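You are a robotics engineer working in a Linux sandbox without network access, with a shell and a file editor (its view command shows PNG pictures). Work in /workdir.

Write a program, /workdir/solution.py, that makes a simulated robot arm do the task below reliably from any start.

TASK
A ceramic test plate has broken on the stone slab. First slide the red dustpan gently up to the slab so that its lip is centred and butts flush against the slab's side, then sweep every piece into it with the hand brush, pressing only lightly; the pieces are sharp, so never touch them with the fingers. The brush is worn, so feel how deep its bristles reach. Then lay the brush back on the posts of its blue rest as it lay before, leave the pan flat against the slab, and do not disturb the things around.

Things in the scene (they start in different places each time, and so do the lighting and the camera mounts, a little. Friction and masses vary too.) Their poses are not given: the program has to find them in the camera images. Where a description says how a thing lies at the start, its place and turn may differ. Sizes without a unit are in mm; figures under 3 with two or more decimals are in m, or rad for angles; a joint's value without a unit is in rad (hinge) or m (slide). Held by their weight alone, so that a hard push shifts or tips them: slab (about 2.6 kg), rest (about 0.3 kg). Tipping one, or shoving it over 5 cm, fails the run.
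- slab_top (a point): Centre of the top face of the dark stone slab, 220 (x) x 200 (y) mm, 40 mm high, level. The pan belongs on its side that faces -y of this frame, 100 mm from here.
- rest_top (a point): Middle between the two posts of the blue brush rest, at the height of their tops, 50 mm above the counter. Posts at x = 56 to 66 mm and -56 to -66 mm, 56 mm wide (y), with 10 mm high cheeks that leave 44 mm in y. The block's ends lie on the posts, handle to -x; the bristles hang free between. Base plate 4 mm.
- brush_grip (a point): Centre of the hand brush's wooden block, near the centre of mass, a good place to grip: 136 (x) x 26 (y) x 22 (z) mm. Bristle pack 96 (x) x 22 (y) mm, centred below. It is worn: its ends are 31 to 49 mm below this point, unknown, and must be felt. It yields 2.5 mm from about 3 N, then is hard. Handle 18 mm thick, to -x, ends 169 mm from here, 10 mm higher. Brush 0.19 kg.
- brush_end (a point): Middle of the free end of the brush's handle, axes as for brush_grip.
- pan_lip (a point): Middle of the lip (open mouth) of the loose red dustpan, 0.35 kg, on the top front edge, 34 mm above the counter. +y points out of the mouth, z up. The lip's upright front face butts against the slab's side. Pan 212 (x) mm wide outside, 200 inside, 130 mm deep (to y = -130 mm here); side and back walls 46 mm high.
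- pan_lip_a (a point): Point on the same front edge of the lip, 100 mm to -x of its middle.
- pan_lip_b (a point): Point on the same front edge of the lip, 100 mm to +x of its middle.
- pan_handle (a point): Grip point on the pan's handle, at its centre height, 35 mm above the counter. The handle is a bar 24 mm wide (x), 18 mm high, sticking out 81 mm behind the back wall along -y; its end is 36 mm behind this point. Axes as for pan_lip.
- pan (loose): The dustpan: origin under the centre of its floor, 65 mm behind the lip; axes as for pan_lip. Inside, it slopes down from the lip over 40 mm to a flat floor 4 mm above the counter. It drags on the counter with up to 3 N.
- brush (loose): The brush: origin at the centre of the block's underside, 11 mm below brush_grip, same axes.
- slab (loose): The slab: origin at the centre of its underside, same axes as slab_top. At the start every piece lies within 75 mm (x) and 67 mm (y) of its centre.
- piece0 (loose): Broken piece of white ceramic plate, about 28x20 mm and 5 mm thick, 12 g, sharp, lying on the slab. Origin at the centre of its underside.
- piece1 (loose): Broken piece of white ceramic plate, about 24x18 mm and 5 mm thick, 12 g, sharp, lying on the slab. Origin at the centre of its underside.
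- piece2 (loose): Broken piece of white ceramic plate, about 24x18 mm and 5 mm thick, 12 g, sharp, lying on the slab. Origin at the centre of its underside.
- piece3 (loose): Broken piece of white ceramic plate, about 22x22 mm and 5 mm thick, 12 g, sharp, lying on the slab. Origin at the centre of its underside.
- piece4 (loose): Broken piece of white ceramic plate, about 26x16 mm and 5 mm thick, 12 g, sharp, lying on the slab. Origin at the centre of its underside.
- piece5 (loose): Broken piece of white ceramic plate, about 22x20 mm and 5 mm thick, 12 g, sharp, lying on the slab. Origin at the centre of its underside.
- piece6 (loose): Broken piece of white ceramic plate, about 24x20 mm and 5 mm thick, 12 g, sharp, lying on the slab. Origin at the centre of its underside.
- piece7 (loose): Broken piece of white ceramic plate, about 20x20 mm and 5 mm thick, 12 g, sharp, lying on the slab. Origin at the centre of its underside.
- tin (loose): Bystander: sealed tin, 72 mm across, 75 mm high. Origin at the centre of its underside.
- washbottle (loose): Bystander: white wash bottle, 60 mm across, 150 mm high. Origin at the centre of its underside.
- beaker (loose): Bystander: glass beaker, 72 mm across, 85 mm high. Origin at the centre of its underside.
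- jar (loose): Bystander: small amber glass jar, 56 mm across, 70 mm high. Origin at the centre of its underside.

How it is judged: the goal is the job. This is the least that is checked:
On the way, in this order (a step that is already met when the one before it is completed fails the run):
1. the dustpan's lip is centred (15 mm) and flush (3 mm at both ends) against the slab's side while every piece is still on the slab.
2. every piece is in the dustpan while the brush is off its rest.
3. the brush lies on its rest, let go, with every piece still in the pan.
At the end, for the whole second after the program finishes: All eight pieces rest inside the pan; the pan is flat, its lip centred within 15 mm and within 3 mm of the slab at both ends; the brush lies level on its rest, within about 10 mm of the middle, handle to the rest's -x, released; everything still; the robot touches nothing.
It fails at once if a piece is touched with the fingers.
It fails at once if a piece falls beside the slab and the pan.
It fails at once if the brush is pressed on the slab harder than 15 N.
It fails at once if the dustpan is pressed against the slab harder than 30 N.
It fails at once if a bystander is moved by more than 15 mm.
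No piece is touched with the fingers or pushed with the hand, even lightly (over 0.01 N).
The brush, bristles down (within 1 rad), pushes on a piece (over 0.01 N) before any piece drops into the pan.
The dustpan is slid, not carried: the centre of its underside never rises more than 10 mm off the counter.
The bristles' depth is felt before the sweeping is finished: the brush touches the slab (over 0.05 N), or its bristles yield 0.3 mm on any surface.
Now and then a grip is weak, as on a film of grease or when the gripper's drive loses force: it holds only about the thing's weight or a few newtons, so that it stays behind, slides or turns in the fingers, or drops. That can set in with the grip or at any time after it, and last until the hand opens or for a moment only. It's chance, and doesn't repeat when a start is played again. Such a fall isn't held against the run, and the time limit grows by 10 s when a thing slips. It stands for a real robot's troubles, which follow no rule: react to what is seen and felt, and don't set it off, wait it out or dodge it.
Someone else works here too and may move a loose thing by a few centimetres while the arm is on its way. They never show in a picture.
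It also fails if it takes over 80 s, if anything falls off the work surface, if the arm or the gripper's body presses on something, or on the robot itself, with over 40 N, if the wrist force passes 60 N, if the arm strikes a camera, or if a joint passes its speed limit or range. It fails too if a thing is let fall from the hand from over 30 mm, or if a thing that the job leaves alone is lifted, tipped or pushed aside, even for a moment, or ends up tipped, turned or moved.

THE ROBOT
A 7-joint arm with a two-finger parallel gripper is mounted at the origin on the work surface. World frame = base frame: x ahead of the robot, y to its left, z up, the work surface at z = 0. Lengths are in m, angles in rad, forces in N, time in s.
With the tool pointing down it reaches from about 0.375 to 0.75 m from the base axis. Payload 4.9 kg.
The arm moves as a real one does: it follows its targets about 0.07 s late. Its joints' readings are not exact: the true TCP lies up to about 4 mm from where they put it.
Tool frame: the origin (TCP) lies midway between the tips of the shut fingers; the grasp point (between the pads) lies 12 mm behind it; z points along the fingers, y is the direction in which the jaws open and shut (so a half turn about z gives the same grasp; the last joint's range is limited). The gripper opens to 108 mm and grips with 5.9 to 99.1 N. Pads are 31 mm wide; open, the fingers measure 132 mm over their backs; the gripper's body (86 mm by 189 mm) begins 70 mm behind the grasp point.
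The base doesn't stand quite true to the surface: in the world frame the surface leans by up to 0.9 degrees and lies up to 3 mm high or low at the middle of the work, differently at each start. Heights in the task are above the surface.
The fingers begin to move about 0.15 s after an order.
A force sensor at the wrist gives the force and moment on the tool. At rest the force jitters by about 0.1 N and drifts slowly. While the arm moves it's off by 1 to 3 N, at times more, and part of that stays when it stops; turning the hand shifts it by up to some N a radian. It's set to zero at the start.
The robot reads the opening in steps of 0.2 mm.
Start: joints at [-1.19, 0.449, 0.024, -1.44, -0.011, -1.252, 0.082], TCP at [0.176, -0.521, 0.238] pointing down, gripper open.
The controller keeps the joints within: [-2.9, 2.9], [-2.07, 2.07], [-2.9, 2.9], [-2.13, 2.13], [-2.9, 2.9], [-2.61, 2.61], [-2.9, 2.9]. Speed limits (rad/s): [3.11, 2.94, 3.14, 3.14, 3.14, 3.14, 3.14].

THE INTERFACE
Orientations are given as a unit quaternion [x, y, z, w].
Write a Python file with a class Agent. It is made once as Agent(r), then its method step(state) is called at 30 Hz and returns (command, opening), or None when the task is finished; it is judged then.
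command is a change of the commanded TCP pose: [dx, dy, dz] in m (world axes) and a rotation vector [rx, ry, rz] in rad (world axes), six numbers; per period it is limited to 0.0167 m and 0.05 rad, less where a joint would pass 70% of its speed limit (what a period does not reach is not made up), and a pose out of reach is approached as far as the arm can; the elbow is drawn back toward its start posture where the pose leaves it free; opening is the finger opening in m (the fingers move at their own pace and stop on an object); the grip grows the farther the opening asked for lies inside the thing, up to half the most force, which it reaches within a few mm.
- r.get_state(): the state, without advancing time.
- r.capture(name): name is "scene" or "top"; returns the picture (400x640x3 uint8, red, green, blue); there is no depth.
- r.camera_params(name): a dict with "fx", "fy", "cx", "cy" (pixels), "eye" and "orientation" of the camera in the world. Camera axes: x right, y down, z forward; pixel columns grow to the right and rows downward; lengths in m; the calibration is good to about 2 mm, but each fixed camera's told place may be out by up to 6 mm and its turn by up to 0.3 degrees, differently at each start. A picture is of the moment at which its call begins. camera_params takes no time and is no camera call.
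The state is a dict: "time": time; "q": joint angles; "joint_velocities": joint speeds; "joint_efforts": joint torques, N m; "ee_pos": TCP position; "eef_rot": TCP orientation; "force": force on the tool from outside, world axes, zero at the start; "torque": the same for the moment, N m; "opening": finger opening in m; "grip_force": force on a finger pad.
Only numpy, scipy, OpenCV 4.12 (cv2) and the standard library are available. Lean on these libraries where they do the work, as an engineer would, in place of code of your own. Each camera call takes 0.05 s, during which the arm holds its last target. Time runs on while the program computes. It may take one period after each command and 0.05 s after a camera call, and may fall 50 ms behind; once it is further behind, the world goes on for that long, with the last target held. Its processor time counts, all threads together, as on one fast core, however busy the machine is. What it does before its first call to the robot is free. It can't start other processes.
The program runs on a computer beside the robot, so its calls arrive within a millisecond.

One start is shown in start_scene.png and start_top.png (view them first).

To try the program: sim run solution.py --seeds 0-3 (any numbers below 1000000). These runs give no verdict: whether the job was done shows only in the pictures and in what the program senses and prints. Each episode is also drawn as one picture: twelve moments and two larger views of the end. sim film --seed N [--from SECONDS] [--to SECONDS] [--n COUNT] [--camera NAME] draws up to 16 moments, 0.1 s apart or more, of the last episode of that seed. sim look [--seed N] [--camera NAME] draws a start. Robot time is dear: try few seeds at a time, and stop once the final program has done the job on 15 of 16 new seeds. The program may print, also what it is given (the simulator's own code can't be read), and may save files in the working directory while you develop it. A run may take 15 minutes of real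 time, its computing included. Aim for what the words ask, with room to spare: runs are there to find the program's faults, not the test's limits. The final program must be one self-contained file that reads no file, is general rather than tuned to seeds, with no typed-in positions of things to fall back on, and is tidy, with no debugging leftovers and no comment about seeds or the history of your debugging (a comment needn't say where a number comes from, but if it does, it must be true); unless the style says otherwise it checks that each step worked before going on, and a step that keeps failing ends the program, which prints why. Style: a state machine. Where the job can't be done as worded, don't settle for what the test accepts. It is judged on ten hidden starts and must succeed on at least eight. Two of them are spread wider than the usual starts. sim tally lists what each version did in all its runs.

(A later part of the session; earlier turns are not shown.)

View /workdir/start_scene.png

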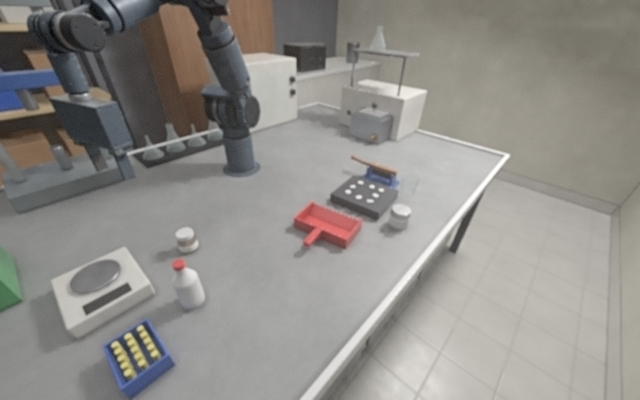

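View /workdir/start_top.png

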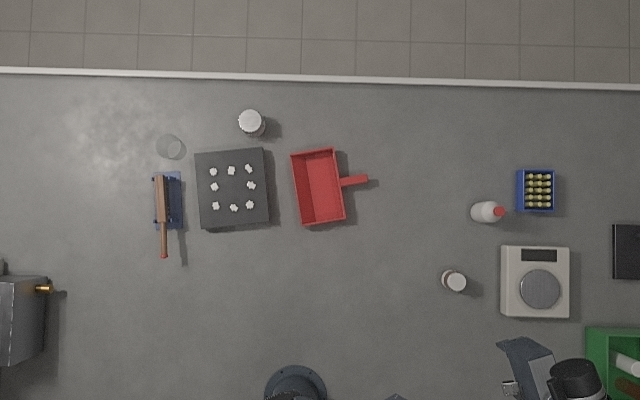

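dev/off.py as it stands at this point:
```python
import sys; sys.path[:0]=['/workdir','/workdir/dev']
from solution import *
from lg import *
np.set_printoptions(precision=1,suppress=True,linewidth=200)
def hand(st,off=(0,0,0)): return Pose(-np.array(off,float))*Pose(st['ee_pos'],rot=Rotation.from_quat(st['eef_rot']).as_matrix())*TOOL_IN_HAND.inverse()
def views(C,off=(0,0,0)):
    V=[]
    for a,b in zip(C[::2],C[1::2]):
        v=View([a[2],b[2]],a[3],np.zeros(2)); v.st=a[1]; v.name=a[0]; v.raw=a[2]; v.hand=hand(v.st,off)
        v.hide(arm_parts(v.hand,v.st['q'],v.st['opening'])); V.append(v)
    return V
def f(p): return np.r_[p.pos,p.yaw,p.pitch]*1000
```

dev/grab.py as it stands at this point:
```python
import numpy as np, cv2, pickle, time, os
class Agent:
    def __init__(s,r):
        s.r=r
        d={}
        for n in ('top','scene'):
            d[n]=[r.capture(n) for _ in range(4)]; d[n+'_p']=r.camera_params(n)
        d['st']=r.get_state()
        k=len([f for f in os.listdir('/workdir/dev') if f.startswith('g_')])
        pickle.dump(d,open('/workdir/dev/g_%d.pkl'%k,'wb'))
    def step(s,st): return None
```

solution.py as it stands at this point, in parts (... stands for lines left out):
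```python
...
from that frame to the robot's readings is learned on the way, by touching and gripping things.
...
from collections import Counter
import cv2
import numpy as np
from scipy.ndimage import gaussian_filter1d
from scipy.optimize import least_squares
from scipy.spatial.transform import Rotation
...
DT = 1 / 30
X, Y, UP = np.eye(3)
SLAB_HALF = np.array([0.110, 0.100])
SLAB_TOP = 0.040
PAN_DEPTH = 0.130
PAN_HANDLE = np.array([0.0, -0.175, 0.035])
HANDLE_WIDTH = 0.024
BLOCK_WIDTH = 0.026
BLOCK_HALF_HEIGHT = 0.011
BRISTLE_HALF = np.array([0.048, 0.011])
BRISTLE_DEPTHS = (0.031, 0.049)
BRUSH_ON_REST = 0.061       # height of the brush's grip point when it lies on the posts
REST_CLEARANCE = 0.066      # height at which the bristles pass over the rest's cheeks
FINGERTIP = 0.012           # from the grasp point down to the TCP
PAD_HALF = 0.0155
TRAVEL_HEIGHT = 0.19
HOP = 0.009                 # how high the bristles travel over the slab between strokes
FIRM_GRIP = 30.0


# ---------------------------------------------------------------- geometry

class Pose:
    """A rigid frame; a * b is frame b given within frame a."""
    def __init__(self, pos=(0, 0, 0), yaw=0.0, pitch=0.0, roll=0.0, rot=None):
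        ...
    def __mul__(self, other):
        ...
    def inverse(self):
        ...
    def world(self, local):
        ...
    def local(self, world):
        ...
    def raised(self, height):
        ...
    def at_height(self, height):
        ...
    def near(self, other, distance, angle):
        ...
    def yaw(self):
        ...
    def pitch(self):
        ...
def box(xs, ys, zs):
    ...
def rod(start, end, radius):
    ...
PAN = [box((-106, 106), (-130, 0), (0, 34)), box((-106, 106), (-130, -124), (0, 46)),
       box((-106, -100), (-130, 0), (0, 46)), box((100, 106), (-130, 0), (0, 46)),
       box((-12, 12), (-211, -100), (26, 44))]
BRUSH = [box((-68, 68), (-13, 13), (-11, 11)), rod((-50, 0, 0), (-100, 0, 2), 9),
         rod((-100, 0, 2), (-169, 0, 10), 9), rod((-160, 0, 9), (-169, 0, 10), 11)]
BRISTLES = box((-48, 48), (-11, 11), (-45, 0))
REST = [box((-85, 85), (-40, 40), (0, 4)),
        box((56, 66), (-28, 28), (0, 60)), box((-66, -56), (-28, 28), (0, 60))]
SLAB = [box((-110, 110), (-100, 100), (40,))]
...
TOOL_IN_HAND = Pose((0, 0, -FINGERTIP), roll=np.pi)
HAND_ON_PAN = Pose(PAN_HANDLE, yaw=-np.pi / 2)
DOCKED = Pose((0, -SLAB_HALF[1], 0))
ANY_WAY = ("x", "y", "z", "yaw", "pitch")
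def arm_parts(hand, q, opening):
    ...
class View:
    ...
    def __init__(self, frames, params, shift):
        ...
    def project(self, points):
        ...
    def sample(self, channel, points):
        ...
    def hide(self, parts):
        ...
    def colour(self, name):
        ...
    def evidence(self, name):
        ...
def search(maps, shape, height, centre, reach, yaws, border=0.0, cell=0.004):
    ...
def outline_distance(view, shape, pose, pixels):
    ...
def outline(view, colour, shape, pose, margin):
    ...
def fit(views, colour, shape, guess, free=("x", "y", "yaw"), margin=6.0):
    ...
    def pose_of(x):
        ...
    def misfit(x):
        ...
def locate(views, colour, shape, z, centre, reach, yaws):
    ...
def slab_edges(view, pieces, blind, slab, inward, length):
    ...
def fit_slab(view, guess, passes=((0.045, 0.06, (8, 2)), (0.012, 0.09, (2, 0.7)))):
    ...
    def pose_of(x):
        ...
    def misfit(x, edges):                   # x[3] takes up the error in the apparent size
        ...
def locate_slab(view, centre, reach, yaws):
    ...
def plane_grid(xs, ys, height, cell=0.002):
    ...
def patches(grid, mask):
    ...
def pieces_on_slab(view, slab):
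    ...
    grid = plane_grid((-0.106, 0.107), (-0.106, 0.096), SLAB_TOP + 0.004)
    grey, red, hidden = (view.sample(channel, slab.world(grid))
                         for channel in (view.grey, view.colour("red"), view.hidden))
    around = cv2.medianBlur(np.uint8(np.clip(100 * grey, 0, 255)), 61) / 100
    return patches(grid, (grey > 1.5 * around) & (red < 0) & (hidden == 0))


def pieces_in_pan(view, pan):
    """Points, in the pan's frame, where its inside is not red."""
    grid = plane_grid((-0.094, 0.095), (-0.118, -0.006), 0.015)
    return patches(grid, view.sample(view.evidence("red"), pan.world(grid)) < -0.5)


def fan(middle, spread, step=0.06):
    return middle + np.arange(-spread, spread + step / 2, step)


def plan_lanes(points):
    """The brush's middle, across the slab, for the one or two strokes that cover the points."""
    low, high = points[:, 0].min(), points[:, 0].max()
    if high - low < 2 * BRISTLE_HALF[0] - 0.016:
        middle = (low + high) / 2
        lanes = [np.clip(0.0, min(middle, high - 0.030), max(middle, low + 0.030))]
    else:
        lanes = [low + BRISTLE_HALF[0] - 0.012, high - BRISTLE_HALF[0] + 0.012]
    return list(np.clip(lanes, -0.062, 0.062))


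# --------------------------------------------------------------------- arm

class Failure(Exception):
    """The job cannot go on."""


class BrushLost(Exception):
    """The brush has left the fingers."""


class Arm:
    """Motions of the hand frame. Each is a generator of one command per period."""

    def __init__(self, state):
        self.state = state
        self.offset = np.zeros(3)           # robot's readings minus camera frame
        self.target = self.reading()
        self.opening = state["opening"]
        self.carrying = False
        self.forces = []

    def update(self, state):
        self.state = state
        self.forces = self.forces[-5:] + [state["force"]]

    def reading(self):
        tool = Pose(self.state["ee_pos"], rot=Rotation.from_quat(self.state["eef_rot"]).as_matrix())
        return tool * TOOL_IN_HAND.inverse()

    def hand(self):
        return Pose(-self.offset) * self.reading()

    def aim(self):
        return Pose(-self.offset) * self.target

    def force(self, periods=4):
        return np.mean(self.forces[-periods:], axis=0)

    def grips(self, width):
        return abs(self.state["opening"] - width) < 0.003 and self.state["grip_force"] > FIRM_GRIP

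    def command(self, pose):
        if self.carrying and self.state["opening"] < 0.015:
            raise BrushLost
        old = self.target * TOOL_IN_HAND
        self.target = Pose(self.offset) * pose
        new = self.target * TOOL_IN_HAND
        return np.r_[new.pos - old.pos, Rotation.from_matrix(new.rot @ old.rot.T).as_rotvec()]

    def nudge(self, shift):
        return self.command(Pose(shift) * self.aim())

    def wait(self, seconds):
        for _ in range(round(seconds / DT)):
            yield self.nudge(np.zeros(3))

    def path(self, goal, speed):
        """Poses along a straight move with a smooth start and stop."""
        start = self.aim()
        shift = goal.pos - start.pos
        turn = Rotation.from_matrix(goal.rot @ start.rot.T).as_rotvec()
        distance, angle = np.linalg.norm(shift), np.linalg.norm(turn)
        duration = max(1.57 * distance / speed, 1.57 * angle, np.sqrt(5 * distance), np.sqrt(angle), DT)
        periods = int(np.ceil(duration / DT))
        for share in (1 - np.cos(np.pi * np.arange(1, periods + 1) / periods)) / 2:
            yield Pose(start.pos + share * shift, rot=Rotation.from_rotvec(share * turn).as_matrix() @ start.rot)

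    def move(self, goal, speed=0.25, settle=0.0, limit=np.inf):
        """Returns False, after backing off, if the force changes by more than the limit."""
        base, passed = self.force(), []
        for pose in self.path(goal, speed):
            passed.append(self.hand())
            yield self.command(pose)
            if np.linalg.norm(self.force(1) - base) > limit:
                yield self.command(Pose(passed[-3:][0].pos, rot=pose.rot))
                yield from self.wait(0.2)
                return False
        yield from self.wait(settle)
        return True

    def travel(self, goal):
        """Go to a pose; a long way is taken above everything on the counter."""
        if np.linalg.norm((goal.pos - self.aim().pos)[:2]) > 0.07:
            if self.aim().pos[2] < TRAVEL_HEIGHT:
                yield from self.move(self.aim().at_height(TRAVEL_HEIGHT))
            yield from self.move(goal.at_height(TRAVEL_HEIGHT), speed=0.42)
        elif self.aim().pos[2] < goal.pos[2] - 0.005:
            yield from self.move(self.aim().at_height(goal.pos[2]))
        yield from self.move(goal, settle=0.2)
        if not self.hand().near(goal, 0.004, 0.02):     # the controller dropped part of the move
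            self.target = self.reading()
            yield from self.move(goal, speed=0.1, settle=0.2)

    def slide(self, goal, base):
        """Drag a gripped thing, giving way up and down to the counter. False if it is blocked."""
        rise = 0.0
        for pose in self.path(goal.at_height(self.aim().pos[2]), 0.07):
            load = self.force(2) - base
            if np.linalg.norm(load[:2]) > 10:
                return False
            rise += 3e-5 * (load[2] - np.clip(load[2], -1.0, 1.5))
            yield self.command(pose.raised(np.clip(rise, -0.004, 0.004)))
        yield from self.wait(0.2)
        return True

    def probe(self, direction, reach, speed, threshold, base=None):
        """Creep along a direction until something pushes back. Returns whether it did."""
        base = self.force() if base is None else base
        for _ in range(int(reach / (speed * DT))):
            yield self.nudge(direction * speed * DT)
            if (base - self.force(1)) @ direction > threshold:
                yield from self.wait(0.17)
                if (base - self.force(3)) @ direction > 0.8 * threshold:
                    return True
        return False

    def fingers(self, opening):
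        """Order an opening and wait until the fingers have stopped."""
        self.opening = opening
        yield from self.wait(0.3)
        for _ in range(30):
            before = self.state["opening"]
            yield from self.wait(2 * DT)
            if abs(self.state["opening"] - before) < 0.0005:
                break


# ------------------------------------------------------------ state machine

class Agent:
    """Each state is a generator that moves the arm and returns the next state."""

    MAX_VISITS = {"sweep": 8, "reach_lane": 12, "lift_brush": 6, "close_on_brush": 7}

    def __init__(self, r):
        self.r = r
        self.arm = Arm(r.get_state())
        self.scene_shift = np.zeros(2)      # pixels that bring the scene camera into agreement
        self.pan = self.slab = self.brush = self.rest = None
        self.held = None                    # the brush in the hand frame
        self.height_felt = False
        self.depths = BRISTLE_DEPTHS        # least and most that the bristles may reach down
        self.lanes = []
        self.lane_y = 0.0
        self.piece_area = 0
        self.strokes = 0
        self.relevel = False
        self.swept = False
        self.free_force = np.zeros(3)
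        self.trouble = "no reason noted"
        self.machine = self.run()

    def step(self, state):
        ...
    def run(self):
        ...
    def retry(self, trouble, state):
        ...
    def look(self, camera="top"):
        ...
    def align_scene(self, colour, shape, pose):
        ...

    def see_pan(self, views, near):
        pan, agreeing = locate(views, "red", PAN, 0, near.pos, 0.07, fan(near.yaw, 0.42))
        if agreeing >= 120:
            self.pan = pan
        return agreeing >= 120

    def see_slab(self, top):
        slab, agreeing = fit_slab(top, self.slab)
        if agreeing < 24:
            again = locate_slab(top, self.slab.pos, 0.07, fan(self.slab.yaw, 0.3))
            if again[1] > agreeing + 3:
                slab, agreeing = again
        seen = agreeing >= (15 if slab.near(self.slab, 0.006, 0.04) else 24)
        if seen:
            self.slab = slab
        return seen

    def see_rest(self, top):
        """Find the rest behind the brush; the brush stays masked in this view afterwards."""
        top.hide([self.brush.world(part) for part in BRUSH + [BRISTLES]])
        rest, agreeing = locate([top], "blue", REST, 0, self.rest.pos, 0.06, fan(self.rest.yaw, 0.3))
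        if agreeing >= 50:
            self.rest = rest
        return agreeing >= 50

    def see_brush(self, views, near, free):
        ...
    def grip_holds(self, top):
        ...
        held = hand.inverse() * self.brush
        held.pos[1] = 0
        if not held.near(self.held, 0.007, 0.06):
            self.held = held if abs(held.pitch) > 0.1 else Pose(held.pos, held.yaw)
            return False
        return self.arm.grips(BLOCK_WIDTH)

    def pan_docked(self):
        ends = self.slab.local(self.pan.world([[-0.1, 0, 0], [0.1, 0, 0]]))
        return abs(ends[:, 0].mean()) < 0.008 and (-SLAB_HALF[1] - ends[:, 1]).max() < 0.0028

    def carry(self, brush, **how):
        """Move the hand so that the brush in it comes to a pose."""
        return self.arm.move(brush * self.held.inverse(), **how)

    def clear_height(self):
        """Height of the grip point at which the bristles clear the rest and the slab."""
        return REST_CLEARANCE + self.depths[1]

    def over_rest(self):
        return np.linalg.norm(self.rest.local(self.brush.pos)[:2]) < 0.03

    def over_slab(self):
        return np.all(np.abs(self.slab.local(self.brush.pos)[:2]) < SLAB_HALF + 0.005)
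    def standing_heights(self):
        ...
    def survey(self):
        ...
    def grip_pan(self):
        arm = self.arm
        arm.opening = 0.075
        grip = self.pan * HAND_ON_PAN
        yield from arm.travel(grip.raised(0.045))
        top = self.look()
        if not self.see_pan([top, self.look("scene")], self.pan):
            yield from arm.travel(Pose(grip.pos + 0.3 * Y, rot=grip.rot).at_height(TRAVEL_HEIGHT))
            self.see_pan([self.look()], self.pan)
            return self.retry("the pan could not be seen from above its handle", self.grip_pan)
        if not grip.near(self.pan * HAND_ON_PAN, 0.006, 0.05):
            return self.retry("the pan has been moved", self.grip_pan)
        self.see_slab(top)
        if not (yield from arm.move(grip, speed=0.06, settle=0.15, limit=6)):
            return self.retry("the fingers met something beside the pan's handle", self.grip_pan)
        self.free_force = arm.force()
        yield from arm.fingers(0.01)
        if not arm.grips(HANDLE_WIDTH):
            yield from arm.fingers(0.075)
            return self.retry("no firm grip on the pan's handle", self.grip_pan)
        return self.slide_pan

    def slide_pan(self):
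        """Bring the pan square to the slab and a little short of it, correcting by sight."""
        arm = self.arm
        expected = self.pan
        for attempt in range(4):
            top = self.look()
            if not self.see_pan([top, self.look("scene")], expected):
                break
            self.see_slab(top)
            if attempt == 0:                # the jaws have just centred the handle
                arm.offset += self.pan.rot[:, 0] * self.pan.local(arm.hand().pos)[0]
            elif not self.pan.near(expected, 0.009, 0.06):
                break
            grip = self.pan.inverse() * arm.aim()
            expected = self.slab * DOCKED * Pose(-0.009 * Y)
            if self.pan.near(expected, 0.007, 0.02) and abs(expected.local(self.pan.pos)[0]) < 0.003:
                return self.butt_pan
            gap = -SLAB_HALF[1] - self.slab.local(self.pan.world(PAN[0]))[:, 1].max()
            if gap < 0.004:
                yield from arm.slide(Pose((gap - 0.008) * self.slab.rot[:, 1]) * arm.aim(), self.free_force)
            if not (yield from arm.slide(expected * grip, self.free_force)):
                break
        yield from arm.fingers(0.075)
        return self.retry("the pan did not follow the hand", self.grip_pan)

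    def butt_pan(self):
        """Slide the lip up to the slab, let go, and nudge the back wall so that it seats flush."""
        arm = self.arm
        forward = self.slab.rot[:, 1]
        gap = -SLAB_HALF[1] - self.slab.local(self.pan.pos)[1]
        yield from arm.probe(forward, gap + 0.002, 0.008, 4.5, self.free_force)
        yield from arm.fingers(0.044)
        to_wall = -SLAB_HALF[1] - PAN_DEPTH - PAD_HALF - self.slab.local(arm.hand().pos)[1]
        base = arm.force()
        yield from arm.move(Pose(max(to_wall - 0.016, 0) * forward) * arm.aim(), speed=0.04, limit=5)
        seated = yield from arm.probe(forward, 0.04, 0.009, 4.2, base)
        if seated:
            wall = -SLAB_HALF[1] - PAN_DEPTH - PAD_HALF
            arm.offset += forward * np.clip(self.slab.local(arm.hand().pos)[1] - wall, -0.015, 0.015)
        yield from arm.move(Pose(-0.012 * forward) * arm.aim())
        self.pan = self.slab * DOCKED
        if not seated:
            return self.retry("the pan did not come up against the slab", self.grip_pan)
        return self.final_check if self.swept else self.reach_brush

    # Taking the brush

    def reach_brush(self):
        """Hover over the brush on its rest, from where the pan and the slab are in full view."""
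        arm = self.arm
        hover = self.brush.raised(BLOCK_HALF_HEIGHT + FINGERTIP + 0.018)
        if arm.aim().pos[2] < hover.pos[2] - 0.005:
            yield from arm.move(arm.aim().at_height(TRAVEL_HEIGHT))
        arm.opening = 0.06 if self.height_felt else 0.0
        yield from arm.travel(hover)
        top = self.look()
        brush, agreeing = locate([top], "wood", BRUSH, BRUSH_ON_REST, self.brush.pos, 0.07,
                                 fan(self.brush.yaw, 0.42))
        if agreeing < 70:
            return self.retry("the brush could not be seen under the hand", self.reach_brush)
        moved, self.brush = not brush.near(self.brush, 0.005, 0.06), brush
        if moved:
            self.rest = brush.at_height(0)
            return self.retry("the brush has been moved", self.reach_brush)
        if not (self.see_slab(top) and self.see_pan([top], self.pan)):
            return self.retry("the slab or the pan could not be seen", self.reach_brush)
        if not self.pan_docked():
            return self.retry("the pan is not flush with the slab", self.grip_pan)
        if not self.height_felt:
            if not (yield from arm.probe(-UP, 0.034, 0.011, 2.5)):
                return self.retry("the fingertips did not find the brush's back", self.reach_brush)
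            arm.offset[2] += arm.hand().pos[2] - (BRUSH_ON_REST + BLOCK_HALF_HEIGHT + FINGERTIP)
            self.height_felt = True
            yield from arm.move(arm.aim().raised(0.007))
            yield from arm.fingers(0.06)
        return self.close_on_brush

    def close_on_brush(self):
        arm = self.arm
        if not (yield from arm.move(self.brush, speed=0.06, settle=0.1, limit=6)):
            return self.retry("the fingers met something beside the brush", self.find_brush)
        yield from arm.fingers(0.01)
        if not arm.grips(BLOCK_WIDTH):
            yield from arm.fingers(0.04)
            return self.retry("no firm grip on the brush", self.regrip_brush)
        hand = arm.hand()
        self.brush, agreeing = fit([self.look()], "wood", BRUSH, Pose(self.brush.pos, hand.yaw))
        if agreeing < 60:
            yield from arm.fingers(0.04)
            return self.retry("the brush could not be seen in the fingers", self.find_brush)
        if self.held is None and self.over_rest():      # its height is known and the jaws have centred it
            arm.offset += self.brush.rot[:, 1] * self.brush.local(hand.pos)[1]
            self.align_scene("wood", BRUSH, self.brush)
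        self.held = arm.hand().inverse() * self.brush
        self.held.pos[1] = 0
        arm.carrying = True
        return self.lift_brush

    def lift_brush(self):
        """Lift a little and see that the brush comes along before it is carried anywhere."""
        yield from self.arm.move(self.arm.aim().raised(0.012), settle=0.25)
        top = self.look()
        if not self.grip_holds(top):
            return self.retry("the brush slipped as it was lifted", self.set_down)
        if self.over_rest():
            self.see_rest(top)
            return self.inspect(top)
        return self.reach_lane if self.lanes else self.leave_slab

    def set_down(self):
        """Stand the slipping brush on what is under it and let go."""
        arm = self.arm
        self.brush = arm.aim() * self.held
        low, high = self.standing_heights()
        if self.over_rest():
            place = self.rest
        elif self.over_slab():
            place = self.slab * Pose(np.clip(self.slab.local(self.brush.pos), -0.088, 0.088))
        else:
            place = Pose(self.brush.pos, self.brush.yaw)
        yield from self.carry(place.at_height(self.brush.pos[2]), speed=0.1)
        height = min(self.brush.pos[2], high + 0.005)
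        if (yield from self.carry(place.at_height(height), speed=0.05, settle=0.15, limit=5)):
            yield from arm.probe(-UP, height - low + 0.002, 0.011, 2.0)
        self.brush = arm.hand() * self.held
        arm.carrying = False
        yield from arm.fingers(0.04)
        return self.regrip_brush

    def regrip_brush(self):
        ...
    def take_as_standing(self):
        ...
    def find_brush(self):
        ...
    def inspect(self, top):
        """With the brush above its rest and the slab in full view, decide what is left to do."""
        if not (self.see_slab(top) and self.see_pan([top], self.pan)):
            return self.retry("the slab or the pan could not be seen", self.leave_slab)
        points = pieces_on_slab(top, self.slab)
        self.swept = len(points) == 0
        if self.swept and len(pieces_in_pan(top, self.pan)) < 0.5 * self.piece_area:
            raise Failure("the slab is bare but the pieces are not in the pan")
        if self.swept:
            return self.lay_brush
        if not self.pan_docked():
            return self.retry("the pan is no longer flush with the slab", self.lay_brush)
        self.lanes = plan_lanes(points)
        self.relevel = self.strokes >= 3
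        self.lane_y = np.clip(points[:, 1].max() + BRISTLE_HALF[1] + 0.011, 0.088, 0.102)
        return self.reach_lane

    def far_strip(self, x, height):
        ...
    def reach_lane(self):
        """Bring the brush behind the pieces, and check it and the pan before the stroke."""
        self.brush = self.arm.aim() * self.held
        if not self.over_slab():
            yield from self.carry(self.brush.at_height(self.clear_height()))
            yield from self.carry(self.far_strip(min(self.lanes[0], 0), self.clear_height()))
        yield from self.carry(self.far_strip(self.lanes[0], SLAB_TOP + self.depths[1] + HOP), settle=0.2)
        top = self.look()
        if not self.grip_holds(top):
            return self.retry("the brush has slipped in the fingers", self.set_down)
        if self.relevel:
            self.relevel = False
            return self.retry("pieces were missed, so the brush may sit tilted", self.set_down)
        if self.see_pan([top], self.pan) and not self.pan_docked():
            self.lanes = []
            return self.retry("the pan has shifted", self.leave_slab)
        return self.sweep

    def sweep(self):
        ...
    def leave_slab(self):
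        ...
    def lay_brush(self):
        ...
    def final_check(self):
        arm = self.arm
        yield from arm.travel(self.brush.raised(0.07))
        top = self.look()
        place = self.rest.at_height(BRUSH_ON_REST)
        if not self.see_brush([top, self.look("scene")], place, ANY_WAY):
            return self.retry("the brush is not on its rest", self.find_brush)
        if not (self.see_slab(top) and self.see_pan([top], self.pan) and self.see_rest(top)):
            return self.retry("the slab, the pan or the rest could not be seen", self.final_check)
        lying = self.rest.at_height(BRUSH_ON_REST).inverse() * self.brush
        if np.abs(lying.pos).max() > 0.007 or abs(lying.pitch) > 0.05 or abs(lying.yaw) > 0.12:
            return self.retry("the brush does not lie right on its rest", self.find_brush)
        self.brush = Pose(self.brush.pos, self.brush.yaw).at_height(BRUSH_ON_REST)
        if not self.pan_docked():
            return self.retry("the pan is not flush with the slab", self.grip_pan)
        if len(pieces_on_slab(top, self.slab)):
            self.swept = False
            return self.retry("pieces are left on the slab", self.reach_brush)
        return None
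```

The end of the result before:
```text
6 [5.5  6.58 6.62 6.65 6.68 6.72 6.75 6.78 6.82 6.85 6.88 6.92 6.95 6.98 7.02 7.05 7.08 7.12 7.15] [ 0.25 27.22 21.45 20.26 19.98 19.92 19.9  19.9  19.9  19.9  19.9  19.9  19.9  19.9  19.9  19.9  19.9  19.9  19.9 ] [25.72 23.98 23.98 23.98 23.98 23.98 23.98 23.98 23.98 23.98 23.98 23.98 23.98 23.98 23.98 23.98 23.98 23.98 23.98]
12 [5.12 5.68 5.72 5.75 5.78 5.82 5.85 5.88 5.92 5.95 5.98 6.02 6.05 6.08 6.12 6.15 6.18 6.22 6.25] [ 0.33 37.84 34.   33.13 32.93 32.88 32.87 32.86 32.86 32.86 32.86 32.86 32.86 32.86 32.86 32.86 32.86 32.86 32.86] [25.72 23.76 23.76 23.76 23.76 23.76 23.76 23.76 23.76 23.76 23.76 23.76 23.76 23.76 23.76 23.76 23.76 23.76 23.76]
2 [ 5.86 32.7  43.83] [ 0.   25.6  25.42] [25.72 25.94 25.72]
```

```bash
cd /workdir; python3 - <<'E'
s=open('solution.py').read()
s=s.replace("FIRM_GRIP = 30.0","FIRM_GRIP = 42.0            # a full grip reads about 49 N").replace("arm.probe(-UP, 0.034, 0.011, 2.5)","arm.probe(-UP, 0.032, 0.008, 2.5)").replace("BLOCK_HALF_HEIGHT + FINGERTIP + 0.018","BLOCK_HALF_HEIGHT + FINGERTIP + 0.016")
open('solution.py','w').write(s)
E
cat > dev/fault.py <<'E'

_B=Agent
class Agent(_B):
    """staged faults: list of (state name, nth visit, delay, duration, opening)"""
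    def __init__(s,r):
        s._cur=None; s._vis=Counter(); s._t0=0; s._loose=None; s._done=set()
        super().__init__(r)
    def step(s,st):
        t=st['time']
        if s._loose:
            st=dict(st,opening=s._loose[2],grip_force=49.)
        o=super().step(st)
        if o is None: return o
        for i,(n,k,d,dur,op) in enumerate(FAULTS):
            if i not in s._done and s._cur==n and s._vis[n]==k and t-s._t0>=d:
                s._done.add(i); s._loose=(t+dur,op,st['opening']); print('  ## loose at %.1f'%t)
        if s._loose and (o[1]>0.02 or t>s._loose[0]): s._loose=None
        return (o[0],s._loose[1]) if s._loose else o
def _w2(name):
    g=getattr(_B,name)
    def w(s):
        s._cur=name; s._vis[name]+=1; s._t0=s.arm.state['time']
        o=yield from g(s)
        HOOK(s,name,s._vis[name])
        return o
    w.__name__=name; setattr(Agent,name,w)
for _k,_v in list(vars(_A).items()):
    if _i.isgeneratorfunction(_v) and _k!='run' and _v.__code__.co_argcount==1: _w2(_k)
E
mk(){ cat solution.py dev/logwrap.py dev/fault.py > dev/f$1.py; cat >> dev/f$1.py; }
mk A <<'E'
FAULTS=[('slide_pan',1,0.6,99,0.027),('lift_brush',1,0,99,0.027),('sweep',1,3.0,99,0.027)]
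def HOOK(s,n,k): pass
E
mk B <<'E'
FAULTS=[('leave_slab',2,2.0,99,0.027)]
def HOOK(s,n,k):
    if n=='survey':
        s.pan=s.pan*Pose((0.025,0.025,0),0.15); s.brush=s.brush*Pose((-0.02,0.03,0),0.1); s.rest=s.brush.at_height(0)
    if n=='lift_brush' and k==1: s.lanes=s.lanes[:1]
E
mk C <<'E'
FAULTS=[('reach_lane',1,1.3,0.3,0.027)]
def HOOK(s,n,k): pass
E
(sim run dev/fA.py --seeds 13 > dev/oA.txt; sim run dev/fB.py --seeds 14 > dev/oB.txt; sim run dev/fC.py --seeds 11 > dev/oC.txt) 2>&1; cat dev/o?.txt
```

```text
seed 13: ran (55.53 s, 2.02 s of it while the program computed)
  peaks (forces smoothed over 0.04 s; joint_speed as a share of its limit): {'wrist_N': 6.96, 'joint_speed': 0.44}
  printed:
    log r_13
      0.0 survey r1:359 w1:225 s:34 r1:229  pan[ 592.8  -56.9 -346.6] slab[617.5  97.  -98.3] br[578.9 338.6  88.8]
      5.5 grip_pan r2:385 s:33  
      ## loose at 6.1
    8.5 s: the pan did not follow the hand; going to grip_pan.
      8.5 slide_pan r2:375 s:33 r2:293 s:34  
      11.9 grip_pan r2:314 s:34  
      12.9 slide_pan r2:301 s:34 r2:302 s:27  
      16.9 butt_pan   off[-6.8 -5.6  0. ]
      24.9 reach_brush w1:137 s:26 r1:304 dock[ 0.3 -1.1  0.5] 
      26.4 close_on_brush w1:134 w1:94  off[-6.4 -9.2  0.9] held[ 0.1  0.  -0.3  1.1  0.8]
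      ## loose at 26.4
    27.1 s: the brush slipped as it was lifted; going to set_down.
      27.1 lift_brush w2:242 held[ -0.6  -0.  -15.2  -0.   16.5] lanes[]
      28.1 set_down   
      28.2 regrip_brush w2:234  
      29.3 close_on_brush w1:139  off[-6.4 -9.2  0.9] held[ 0.9  0.   0.5 -3.  -0.7]
      29.9 lift_brush w2:244 b1:80 s:26 r1:305 held[-0.5 -0.  -2.2  0.  13.7] dock[ 0.5 -1.1  3.1] lanes[-30.  34.]
      32.2 reach_lane w2:210 r1:307 held[ 0.4 -1.5  1.   0.   6.4] dock[ 0.6 -1.1  3.5] 
      ## loose at 35.2
      39.3 sweep   depth 38.9
    40.0 s: the brush has slipped in the fingers; going to set_down.
      40.0 reach_lane w2:164 held[-36.5  -1.4  -9.   -0.    3.3] 
      41.1 set_down   
      41.2 regrip_brush w2:217  
      43.5 close_on_brush w1:144  off[-6.4 -9.2  0.9] held[ -5.8   0.   -0.2 -13.2   0.6]
      44.2 lift_brush w2:219 held[ -0.   -2.8   2.6  -0.  -14.3] lanes[34.]
      45.2 reach_lane w2:197 r1:301 held[-0.4 -3.9  4.1 -0.  -5.1] dock[ 0.8 -1.1  2.5] 
      51.5 sweep   depth 38.2
    Stopped at 53.9 s: the slab is bare but the pieces are not in the pan.
seed 13 drawn, picture: /workdir/pics/film_27_13.png
1 run
seed 14: stopped at 78.30 s: the program stopped with an error, or used up its computing time (78.3 s, 3.3 s of it while the program computed)
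  peaks (forces smoothed over 0.04 s; joint_speed as a share of its limit): {'wrist_N': 9.61, 'joint_speed': 0.24}
  printed:
    Traceback (most recent call last):
      File "/workdir/dev/fB.py", line 1014, in step
        o=super().step(st)
      File "/workdir/dev/fB.py", line 985, in step
        o=super().step(st)
      File "/workdir/dev/fB.py", line 507, in step
        command = next(self.machine, None)
      File "/workdir/dev/fB.py", line 519, in run
        state = yield from state()
                ^^^^^^^^^^^^^^^^^^
      File "/workdir/dev/fB.py", line 1025, in w
        o=yield from g(s)
          ^^^^^^^^^^^^^^^
      File "/workdir/dev/fB.py", line 995, in w
        o=yield from g(s)
          ^^^^^^^^^^^^^^^
      File "/workdir/dev/fB.py", line 913, in leave_slab
        holds = self.grip_holds(top)
      File "/workdir/dev/fB.py", line 989, in grip_holds
        h=s.held; o=super().grip_holds(top); s._n.append('held%s'%_f((s.arm.hand()*h).inverse()*s.brush)); return o
                    ~~~~~~~~~~~~~~~~~~^^^^^
      File "/workdir/dev/fB.py", line 587, in grip_holds
        if not self.see_brush([top, self.look("scene")], self.brush, free):
                                    ~~~~~~~~~^^^^^^^^^
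      File "/workdir/dev/fB.py", line 534, in look
        frames = [self.r.capture(camera) for _ in range(2)]
                  ~~~~~~~~~~~~~~^^^^^^^^
      File "/workdir/dev/fB.py", line 973, in capture
        im=s.r.capture(n); s.put('cap',n,s.r.get_state(),im,s.r.camera_params(n)); return im
                           ~~~~~^^^^^^^^^^^^^^^^^^^^^^^^^^^^^^^^^^^^^^^^^^^^^^^^^
      File "/workdir/dev/fB.py", line 969, in put
        def put(s,*a): s.f.write(_pk.dumps(a))
                       ~~~~~~~~~^^^^^^^^^^^^^^
    OSError: [Errno 27] File too large
    log r_14
      0.0 survey r1:334 w1:225 s:28 r1:265  pan[609.  -92.3 255.1] slab[582.7  74.5 145.2] br[ 481.1  358.  -123.2]
    3.7 s: the pan has been moved; going to grip_pan.
      3.7 grip_pan r2:297  
      7.1 grip_pan r2:305 s:31  
      9.1 slide_pan r2:260 s:26 r2:263 s:25  
      13.5 butt_pan   off[-2.7 -6.6  0. ]
    17.6 s: the brush has been moved; going to reach_brush.
      17.6 reach_brush w1:153  
      22.4 reach_brush w1:155 s:22 s:22 r1:309 dock[-0.8  0.1  0.5] 
      23.8 close_on_brush w1:135 w1:53  off[-2.7 -7.2 -3.6] held[ 0.4  0.  -0.5  5.5  0.8]
    24.6 s: the pan is no longer flush with the slab; going to lay_brush.
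      24.6 lift_brush w2:207 b1:94 s:19 s:19 r1:308 held[-1.3  0.  -2.7 -0.  21. ] dock[-0.6 -3.1  2.5] lanes[]
      27.0 lay_brush   
    27.9 s: pieces are left on the slab; going to reach_brush.
      27.9 final_check w2:264 s:18 s:18 r1:306 b1:111 dock[-0.6 -0.2  1. ] lying[-0.3 -1.   0.  -3.6 -0. ]
    29.0 s: the pan is not flush with the slab; going to grip_pan.
      29.0 reach_brush w1:137 s:20 s:19 r1:309 dock[-0.7 -3.2  2.3] 
      35.5 grip_pan r2:230 s:20 s:21  
      36.6 slide_pan r2:208 s:26 r2:217 s:22 s:21  
      41.7 butt_pan   off[-2.  -6.8 -3.6]
      45.6 reach_brush w1:151 s:16 s:18 r1:314 dock[-0.  -0.   5.7] 
      47.6 close_on_brush w1:142  off[-2.  -6.8 -3.6] held[-0.1  0.  -0.4  1.7  1. ]
      48.2 lift_brush w2:206 b1:95 s:18 s:18 r1:313 held[-0.4  0.  -0.3  0.  -1.8] dock[0.2 0.2 8.4] lanes[-32.  32.]
      51.0 reach_lane w2:223 r1:315 held[ 2.1  1.3  1.7  0.  -7.7] dock[0.2 0.2 8.7] 
      57.4 sweep   depth 46.3
      58.2 reach_lane w2:217 r1:316 held[  0.6   1.2   3.7   0.  -17.9] dock[0.2 0.1 8.8] 
      64.4 sweep   depth 46.9
      67.1 leave_slab w2:226 w2:201 b1:96 s:21 s:21 r1:313 held[  1.6   1.    2.5   0.  -13. ] held[-0.3  0.  -1.1 -0.   6. ] dock[-0.5  0.2  1.3] 
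      69.4 reach_lane w2:221 r1:315 held[ 2.1  1.1  2.1  0.  -4.3] dock[-0.4  0.2  1.2] 
      75.7 sweep   depth 46.3
      ## loose at 77.7
seed 14 drawn, picture: /workdir/pics/film_28_14.png
1 run
seed 11: ran (57.4 s, 2.3 s of it while the program computed)
  peaks (forces smoothed over 0.04 s; joint_speed as a share of its limit): {'wrist_N': 8.71, 'joint_speed': 0.48}
  printed:
    log r_15
      0.0 survey r1:359 w1:190 s:40 r1:243  pan[ 555.6 -135.2 -371.4] slab[ 594.3   14.7 -186.6] br[558.1 435.1  29.3]
      5.2 grip_pan r2:378 s:40  
      7.1 slide_pan r2:359 s:40 r2:289 s:30  
      11.9 butt_pan   off[ 4. -1.  0.]
      20.9 reach_brush w1:148 s:30 r1:323 dock[-0.1 -0.7  3. ] 
      22.3 close_on_brush w1:128 w1:91  off[ 4.  -0.7 -6. ] held[ 0.1  0.  -0.6  0.1  1.2]
      23.0 lift_brush w2:217 b1:70 s:29 r1:321 held[ 0.1  0.  -1.1 -0.  13.7] dock[-0.2 -0.4  2.8] lanes[-32.  32.]
      ## loose at 24.3
    25.0 s: the brush fell out of the fingers; going to find_brush.
      29.2 find_brush w2:332  
      31.0 close_on_brush w1:120  off[ 4.  -0.7 -6. ] held[-0.5  0.  -0.4  0.4  0.9]
      31.6 lift_brush w2:221 held[ 0.6  0.2 -2.6  0.   5.5] lanes[-32.  32.]
      34.5 reach_lane w2:191 r1:322 held[ 1.8  0.4 -6.  -0.  10.8] dock[0.1 0.  3.3] 
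      41.3 sweep   depth 42.9
      42.0 reach_lane w2:147 w2:147 w2:131 w2:138 w2:107 w2:122 r1:326 held[ 2.3 -0.  -4.4 -0.   4.8] dock[0.1 0.  2.9] 
      48.7 sweep   depth 43.2
      52.2 leave_slab w2:175 w2:210 b1:107 s:30 r1:324 held[ 0.4  0.5 -6.2  0.   2. ] held[-0.2 -0.  -4.8  0.   2.7] 
      54.9 lay_brush   
      55.7 final_check w2:284 s:29 r1:323 b1:110 dock[-0.1 -0.4  3.8] lying[ 0.6 -1.1  0.   1.6 -0. ]
    Done after 55.7 s.
seed 11 drawn, picture: /workdir/pics/film_29_11.png
1 run
```

```bash
cd /workdir/dev; cat > d.py <<'E'
from off import *
import solution
ims=[]
for k,idx,g in ((13,[0,-1],(0.6175,0.097,-0.098)),(14,[0,5,7,8],(0.5827,0.0745,0.145))):
    S,C,O=load(k);C=C[:len(C)//2*2]
    T=[c for c in C if c[0]=='top'];V=views(T,(-.004,-.007,0))
    for i in idx:
        v=V[i];E=[]
        se=solution.slab_edges
        def spy(*a): e=se(*a);E.append(e);return e
        solution.slab_edges=spy
        s,n=fit_slab(v,Pose((*g[:2],0),g[2]));solution.slab_edges=se
        c=np.int32(v.project(s.world([0,-.04,.04])));o=c-[64,53];K=5
        im=cv2.resize(cv2.convertScaleAbs(v.raw[o[1]:o[1]+106,o[0]:o[0]+128,::-1],alpha=1.6),None,fx=K,fy=K,interpolation=cv2.INTER_CUBIC)
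        for e in E[-1]: cv2.circle(im,np.int32((v.project(e[:3])-o+.5)*K),2,(0,255,0),-1)
        cv2.polylines(im,[cv2.convexHull(np.int32((v.project(s.world(SLAB[0]))-o+.5)*K))],True,(0,255,255))
        p=s*DOCKED;print(k,v.st['time'],f(s),n,len(pieces_on_slab(v,s)),len(pieces_in_pan(v,p)))
        ims.append(im)
cv2.imwrite('/workdir/dev/z.png',np.vstack([np.hstack(ims[:3]),np.hstack(ims[3:])]))
E
python3 d.py
```

View /workdir/dev/z.png

```text
13 0.0833 [617.4  96.9   0.  -98.3   0. ] 34 731 2134
13 53.9083 [ 617.6   96.7    0.  -100.3    0. ] 26 0 311
14 0.0833 [582.9  74.6   0.  146.3  -0. ] 26 781 2732
14 17.6583 [582.7  77.9   0.  146.6  -0. ] 20 797 0
14 23.875 [583.2  75.2   0.  145.3  -0. ] 19 781 0
14 24.6083 [582.7  77.8   0.  144.8  -0. ] 20 793 0
```

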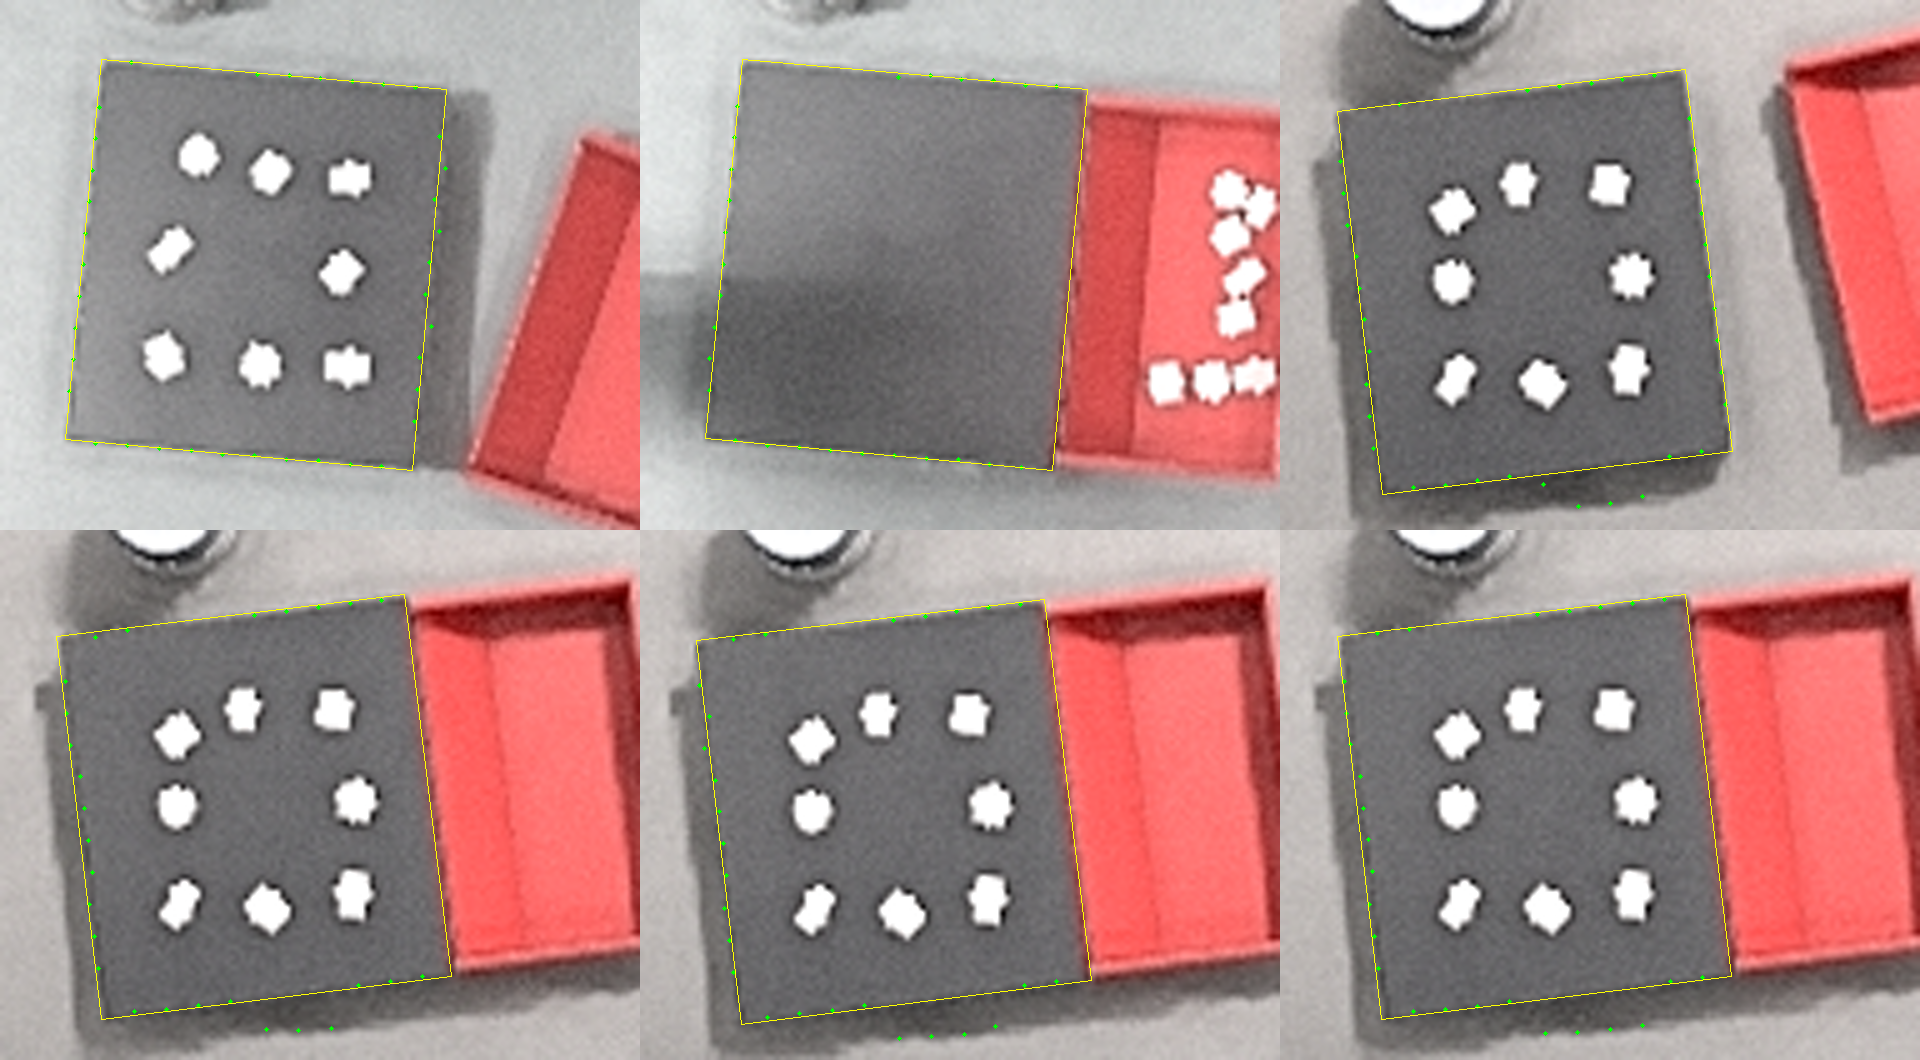

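```bash
cd /workdir; python3 - <<'E'
s=open('solution.py').read()
def rep(a,b):
    global s
    assert s.count(a)==1,(s.count(a),a)
    s=s.replace(a,b)
def between(a,b,new):
    global s
    i=s.index(a);j=s.index(b,i);s=s[:i]+new+s[j:]
between("def pieces_in_pan","def fan(",'''def pieces_in_pan(view, pan):
    """Points, in the pan's frame, where its inside shows white."""
    grid = plane_grid((-0.1, 0.1), (-0.124, -0.004), 0.012)
    green = view.sample(view.image[..., 1], pan.world(grid))
    return patches(grid, green > 1.6 * np.median(green))


''')
between("    def see_slab","    def see_rest",'''    def track_slab(self, top):
        """Keep the slab's pose unless it is clearly seen somewhere else."""
        slab, agreeing = fit_slab(top, self.slab)
        if agreeing >= 15 and slab.near(self.slab, 0.005, 0.03):
            return
        found = locate_slab(top, self.slab.pos, 0.07, fan(self.slab.yaw, 0.3))
        slab, agreeing = max((slab, agreeing), found, key=lambda result: result[1])
        if agreeing >= 22 and not slab.near(self.slab, 0.005, 0.03):
            print(f"{self.arm.state['time']:.1f} s: the slab has been moved.")
            self.slab = slab

''')
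between("    def pan_docked","    def carry",'''    def pan_docked(self):
        """The pan is seen more exactly than the slab, so once it has been felt to seat, its
        lip marks the slab's side, and from then on it may hardly stir."""
        ends = (self.slab * DOCKED).local(self.pan.world([[-0.1, 0, 0], [0.1, 0, 0]]))
        off_centre, gap = ends[:, 0].mean(), -ends[:, 1].min()
        docked = abs(off_centre) < 0.009 and gap < (0.0045 if self.just_seated else 0.0016)
        if docked and self.just_seated:
            self.slab = self.pan * Pose((-off_centre, SLAB_HALF[1], 0))
        self.just_seated = False
        return docked

''')
s=s.replace("        self.see_slab(top)\n","        self.track_slab(top)\n")
rep("        self.relevel = False\n        self.swept","        self.relevel = False\n        self.just_seated = False\n        self.swept")
rep('''        return self.final_check if''','''        self.just_seated = True
        return self.final_check if''')
between("    def reach_brush","    def close_on_brush",'''    def reach_brush(self):
        """Hover over the brush on its rest, from where the pan and the slab are in full view."""
        arm = self.arm
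        yield from arm.travel(self.brush.raised(BLOCK_HALF_HEIGHT + FINGERTIP + 0.016))
        yield from arm.fingers(0.06 if self.height_felt else 0.0)
        top = self.look()
        brush, agreeing = locate([top], "wood", BRUSH, BRUSH_ON_REST, self.brush.pos, 0.07,
                                 fan(self.brush.yaw, 0.42))
        if agreeing < 70:
            return self.retry("the brush could not be seen under the hand", self.reach_brush)
        moved, self.brush = not brush.near(self.brush, 0.005, 0.06), brush
        if moved:
            self.rest = brush.at_height(0)
            return self.retry("the brush has been moved", self.reach_brush)
        self.track_slab(top)
        if not self.see_pan([top], self.pan):
            return self.retry("the pan could not be seen", self.reach_brush)
        if not self.pan_docked():
            return self.retry("the pan is not flush with the slab", self.grip_pan)
        return self.close_on_brush if self.height_felt else self.feel_height

    def feel_height(self):
        """Touch the brush's back with the shut fingers, to learn how high the counter lies here."""
        arm = self.arm
        if not (yield from arm.probe(-UP, 0.032, 0.008, 2.5)):
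            return self.retry("the fingertips did not find the brush's back", self.reach_brush)
        arm.offset[2] += arm.hand().pos[2] - (BRUSH_ON_REST + BLOCK_HALF_HEIGHT + FINGERTIP)
        self.height_felt = True
        arm.opening = 0.06
        return self.reach_brush

''')
rep('''        self.opening = opening
        yield from self.wait(0.3)
''','''        self.opening = opening
        if abs(self.state["opening"] - opening) < 0.001:
            return
        yield from self.wait(0.3)
''')
rep("Pose(self.brush.pos, hand.yaw))","Pose(self.brush.pos, rot=hand.rot))")
rep('''        if (yield from self.carry(place.at_height(height), speed=0.05, settle=0.15, limit=5)):
            yield from arm.probe(-UP, height - low + 0.002, 0.011, 2.0)
''','''        free = yield from self.carry(place.at_height(height), speed=0.05, settle=0.15, limit=5)
        if free and height > low + 0.002:
            yield from arm.probe(-UP, height - low, 0.009, 1.5)
''')
rep('''        if not (self.see_slab(top) and self.see_pan([top], self.pan)):
            return self.retry("the slab or the pan could not be seen", self.leave_slab)
''','''        self.track_slab(top)
        if not self.see_pan([top], self.pan):
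            return self.retry("the pan could not be seen", self.leave_slab)
''')
rep('''        if self.swept and len(pieces_in_pan(top, self.pan)) < 0.5 * self.piece_area:
            raise Failure("the slab is bare but the pieces are not in the pan")
''','')
rep('''        if not (self.see_slab(top) and self.see_pan([top], self.pan) and self.see_rest(top)):
            return self.retry("the slab, the pan or the rest could not be seen", self.final_check)
''','''        self.track_slab(top)
        if not (self.see_pan([top], self.pan) and self.see_rest(top)):
            return self.retry("the pan or the rest could not be seen", self.final_check)
''')
rep('''self.reach_brush)
        return None
''','''self.reach_brush)
        if len(pieces_in_pan(top, self.pan)) < 0.6 * self.piece_area:
            raise Failure("the slab is bare, but too little ceramic shows in the pan")
        return None
''')
rep('''"close_on_brush": 7}''','''"close_on_brush": 7, "reach_brush": 8}''')
open('solution.py','w').write(s)
w=open('dev/logwrap.py').read().replace("    def put(s,*a): s.f.write(_pk.dumps(a))","    def put(s,*a):\n        if s.f.tell()<60e6: s.f.write(_pk.dumps(a))")
open('dev/logwrap.py','w').write(w)
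E
cd dev; ls -la r_14.pkl; cat > e.py <<'E'
from off import *
for k in list(range(1,14))+[15]:
    S,C,O=load(k);T=[c for c in C if c[0]=='top'];V=views(T[:2]+T[-2:],(-.003,-.003,0))
    R=((0.55,0),(.25,.6),fan(0,1.2))
    pan,_=locate([V[0]],'red',PAN,0,*R);slab,c=locate_slab(V[0],pan.world(.17*Y),.16,fan(pan.yaw,.72));p2,_=locate([V[1]],'red',PAN,0,*R)
    print(k,len(pieces_on_slab(V[0],slab)),len(pieces_in_pan(V[0],pan)),len(pieces_in_pan(V[1],p2)),f((slab*DOCKED).inverse()*p2))
E
python3 e.py; cd ..; sim run dev/grab.py --seeds 100-123 | tail -1
```

```text
-rw-r--r-- 1 agent agent 67108864 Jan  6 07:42 r_14.pkl
1 704 0 765 [ 1.4 -0.6  0.  -1.8 -0. ]
2 770 0 777 [-1.4 -0.2  0.   8.5 -0. ]
3 753 0 771 [ 1.3 -1.9  0.  -1.4 -0. ]
4 760 0 748 [ 0.3  0.2  0.   2.6 -0. ]
5 772 0 755 [-1.7  1.8  0.  -3.4 -0. ]
6 747 0 798 [  0.7  -0.5   0.  -13.   -0. ]
7 741 0 836 [ 1.5 -0.3  0.  -3.1 -0. ]
8 781 0 845 [ 1.  -1.4  0.   2.  -0. ]
9 796 0 883 [ 1.8 -0.7  0.   2.8 -0. ]
10 758 0 801 [ 0.9 -1.3  0.   0.6 -0. ]
11 821 0 712 [ 0.1  0.3  0.   1.7 -0. ]
12 778 0 750 [ 2.  -2.8  0.  -2.9 -0. ]
13 730 0 732 [ 0.3 -1.4  0.   0.6 -0. ]
15 821 0 730 [ 0.3  0.2  0.   1.7 -0. ]
24 run
```

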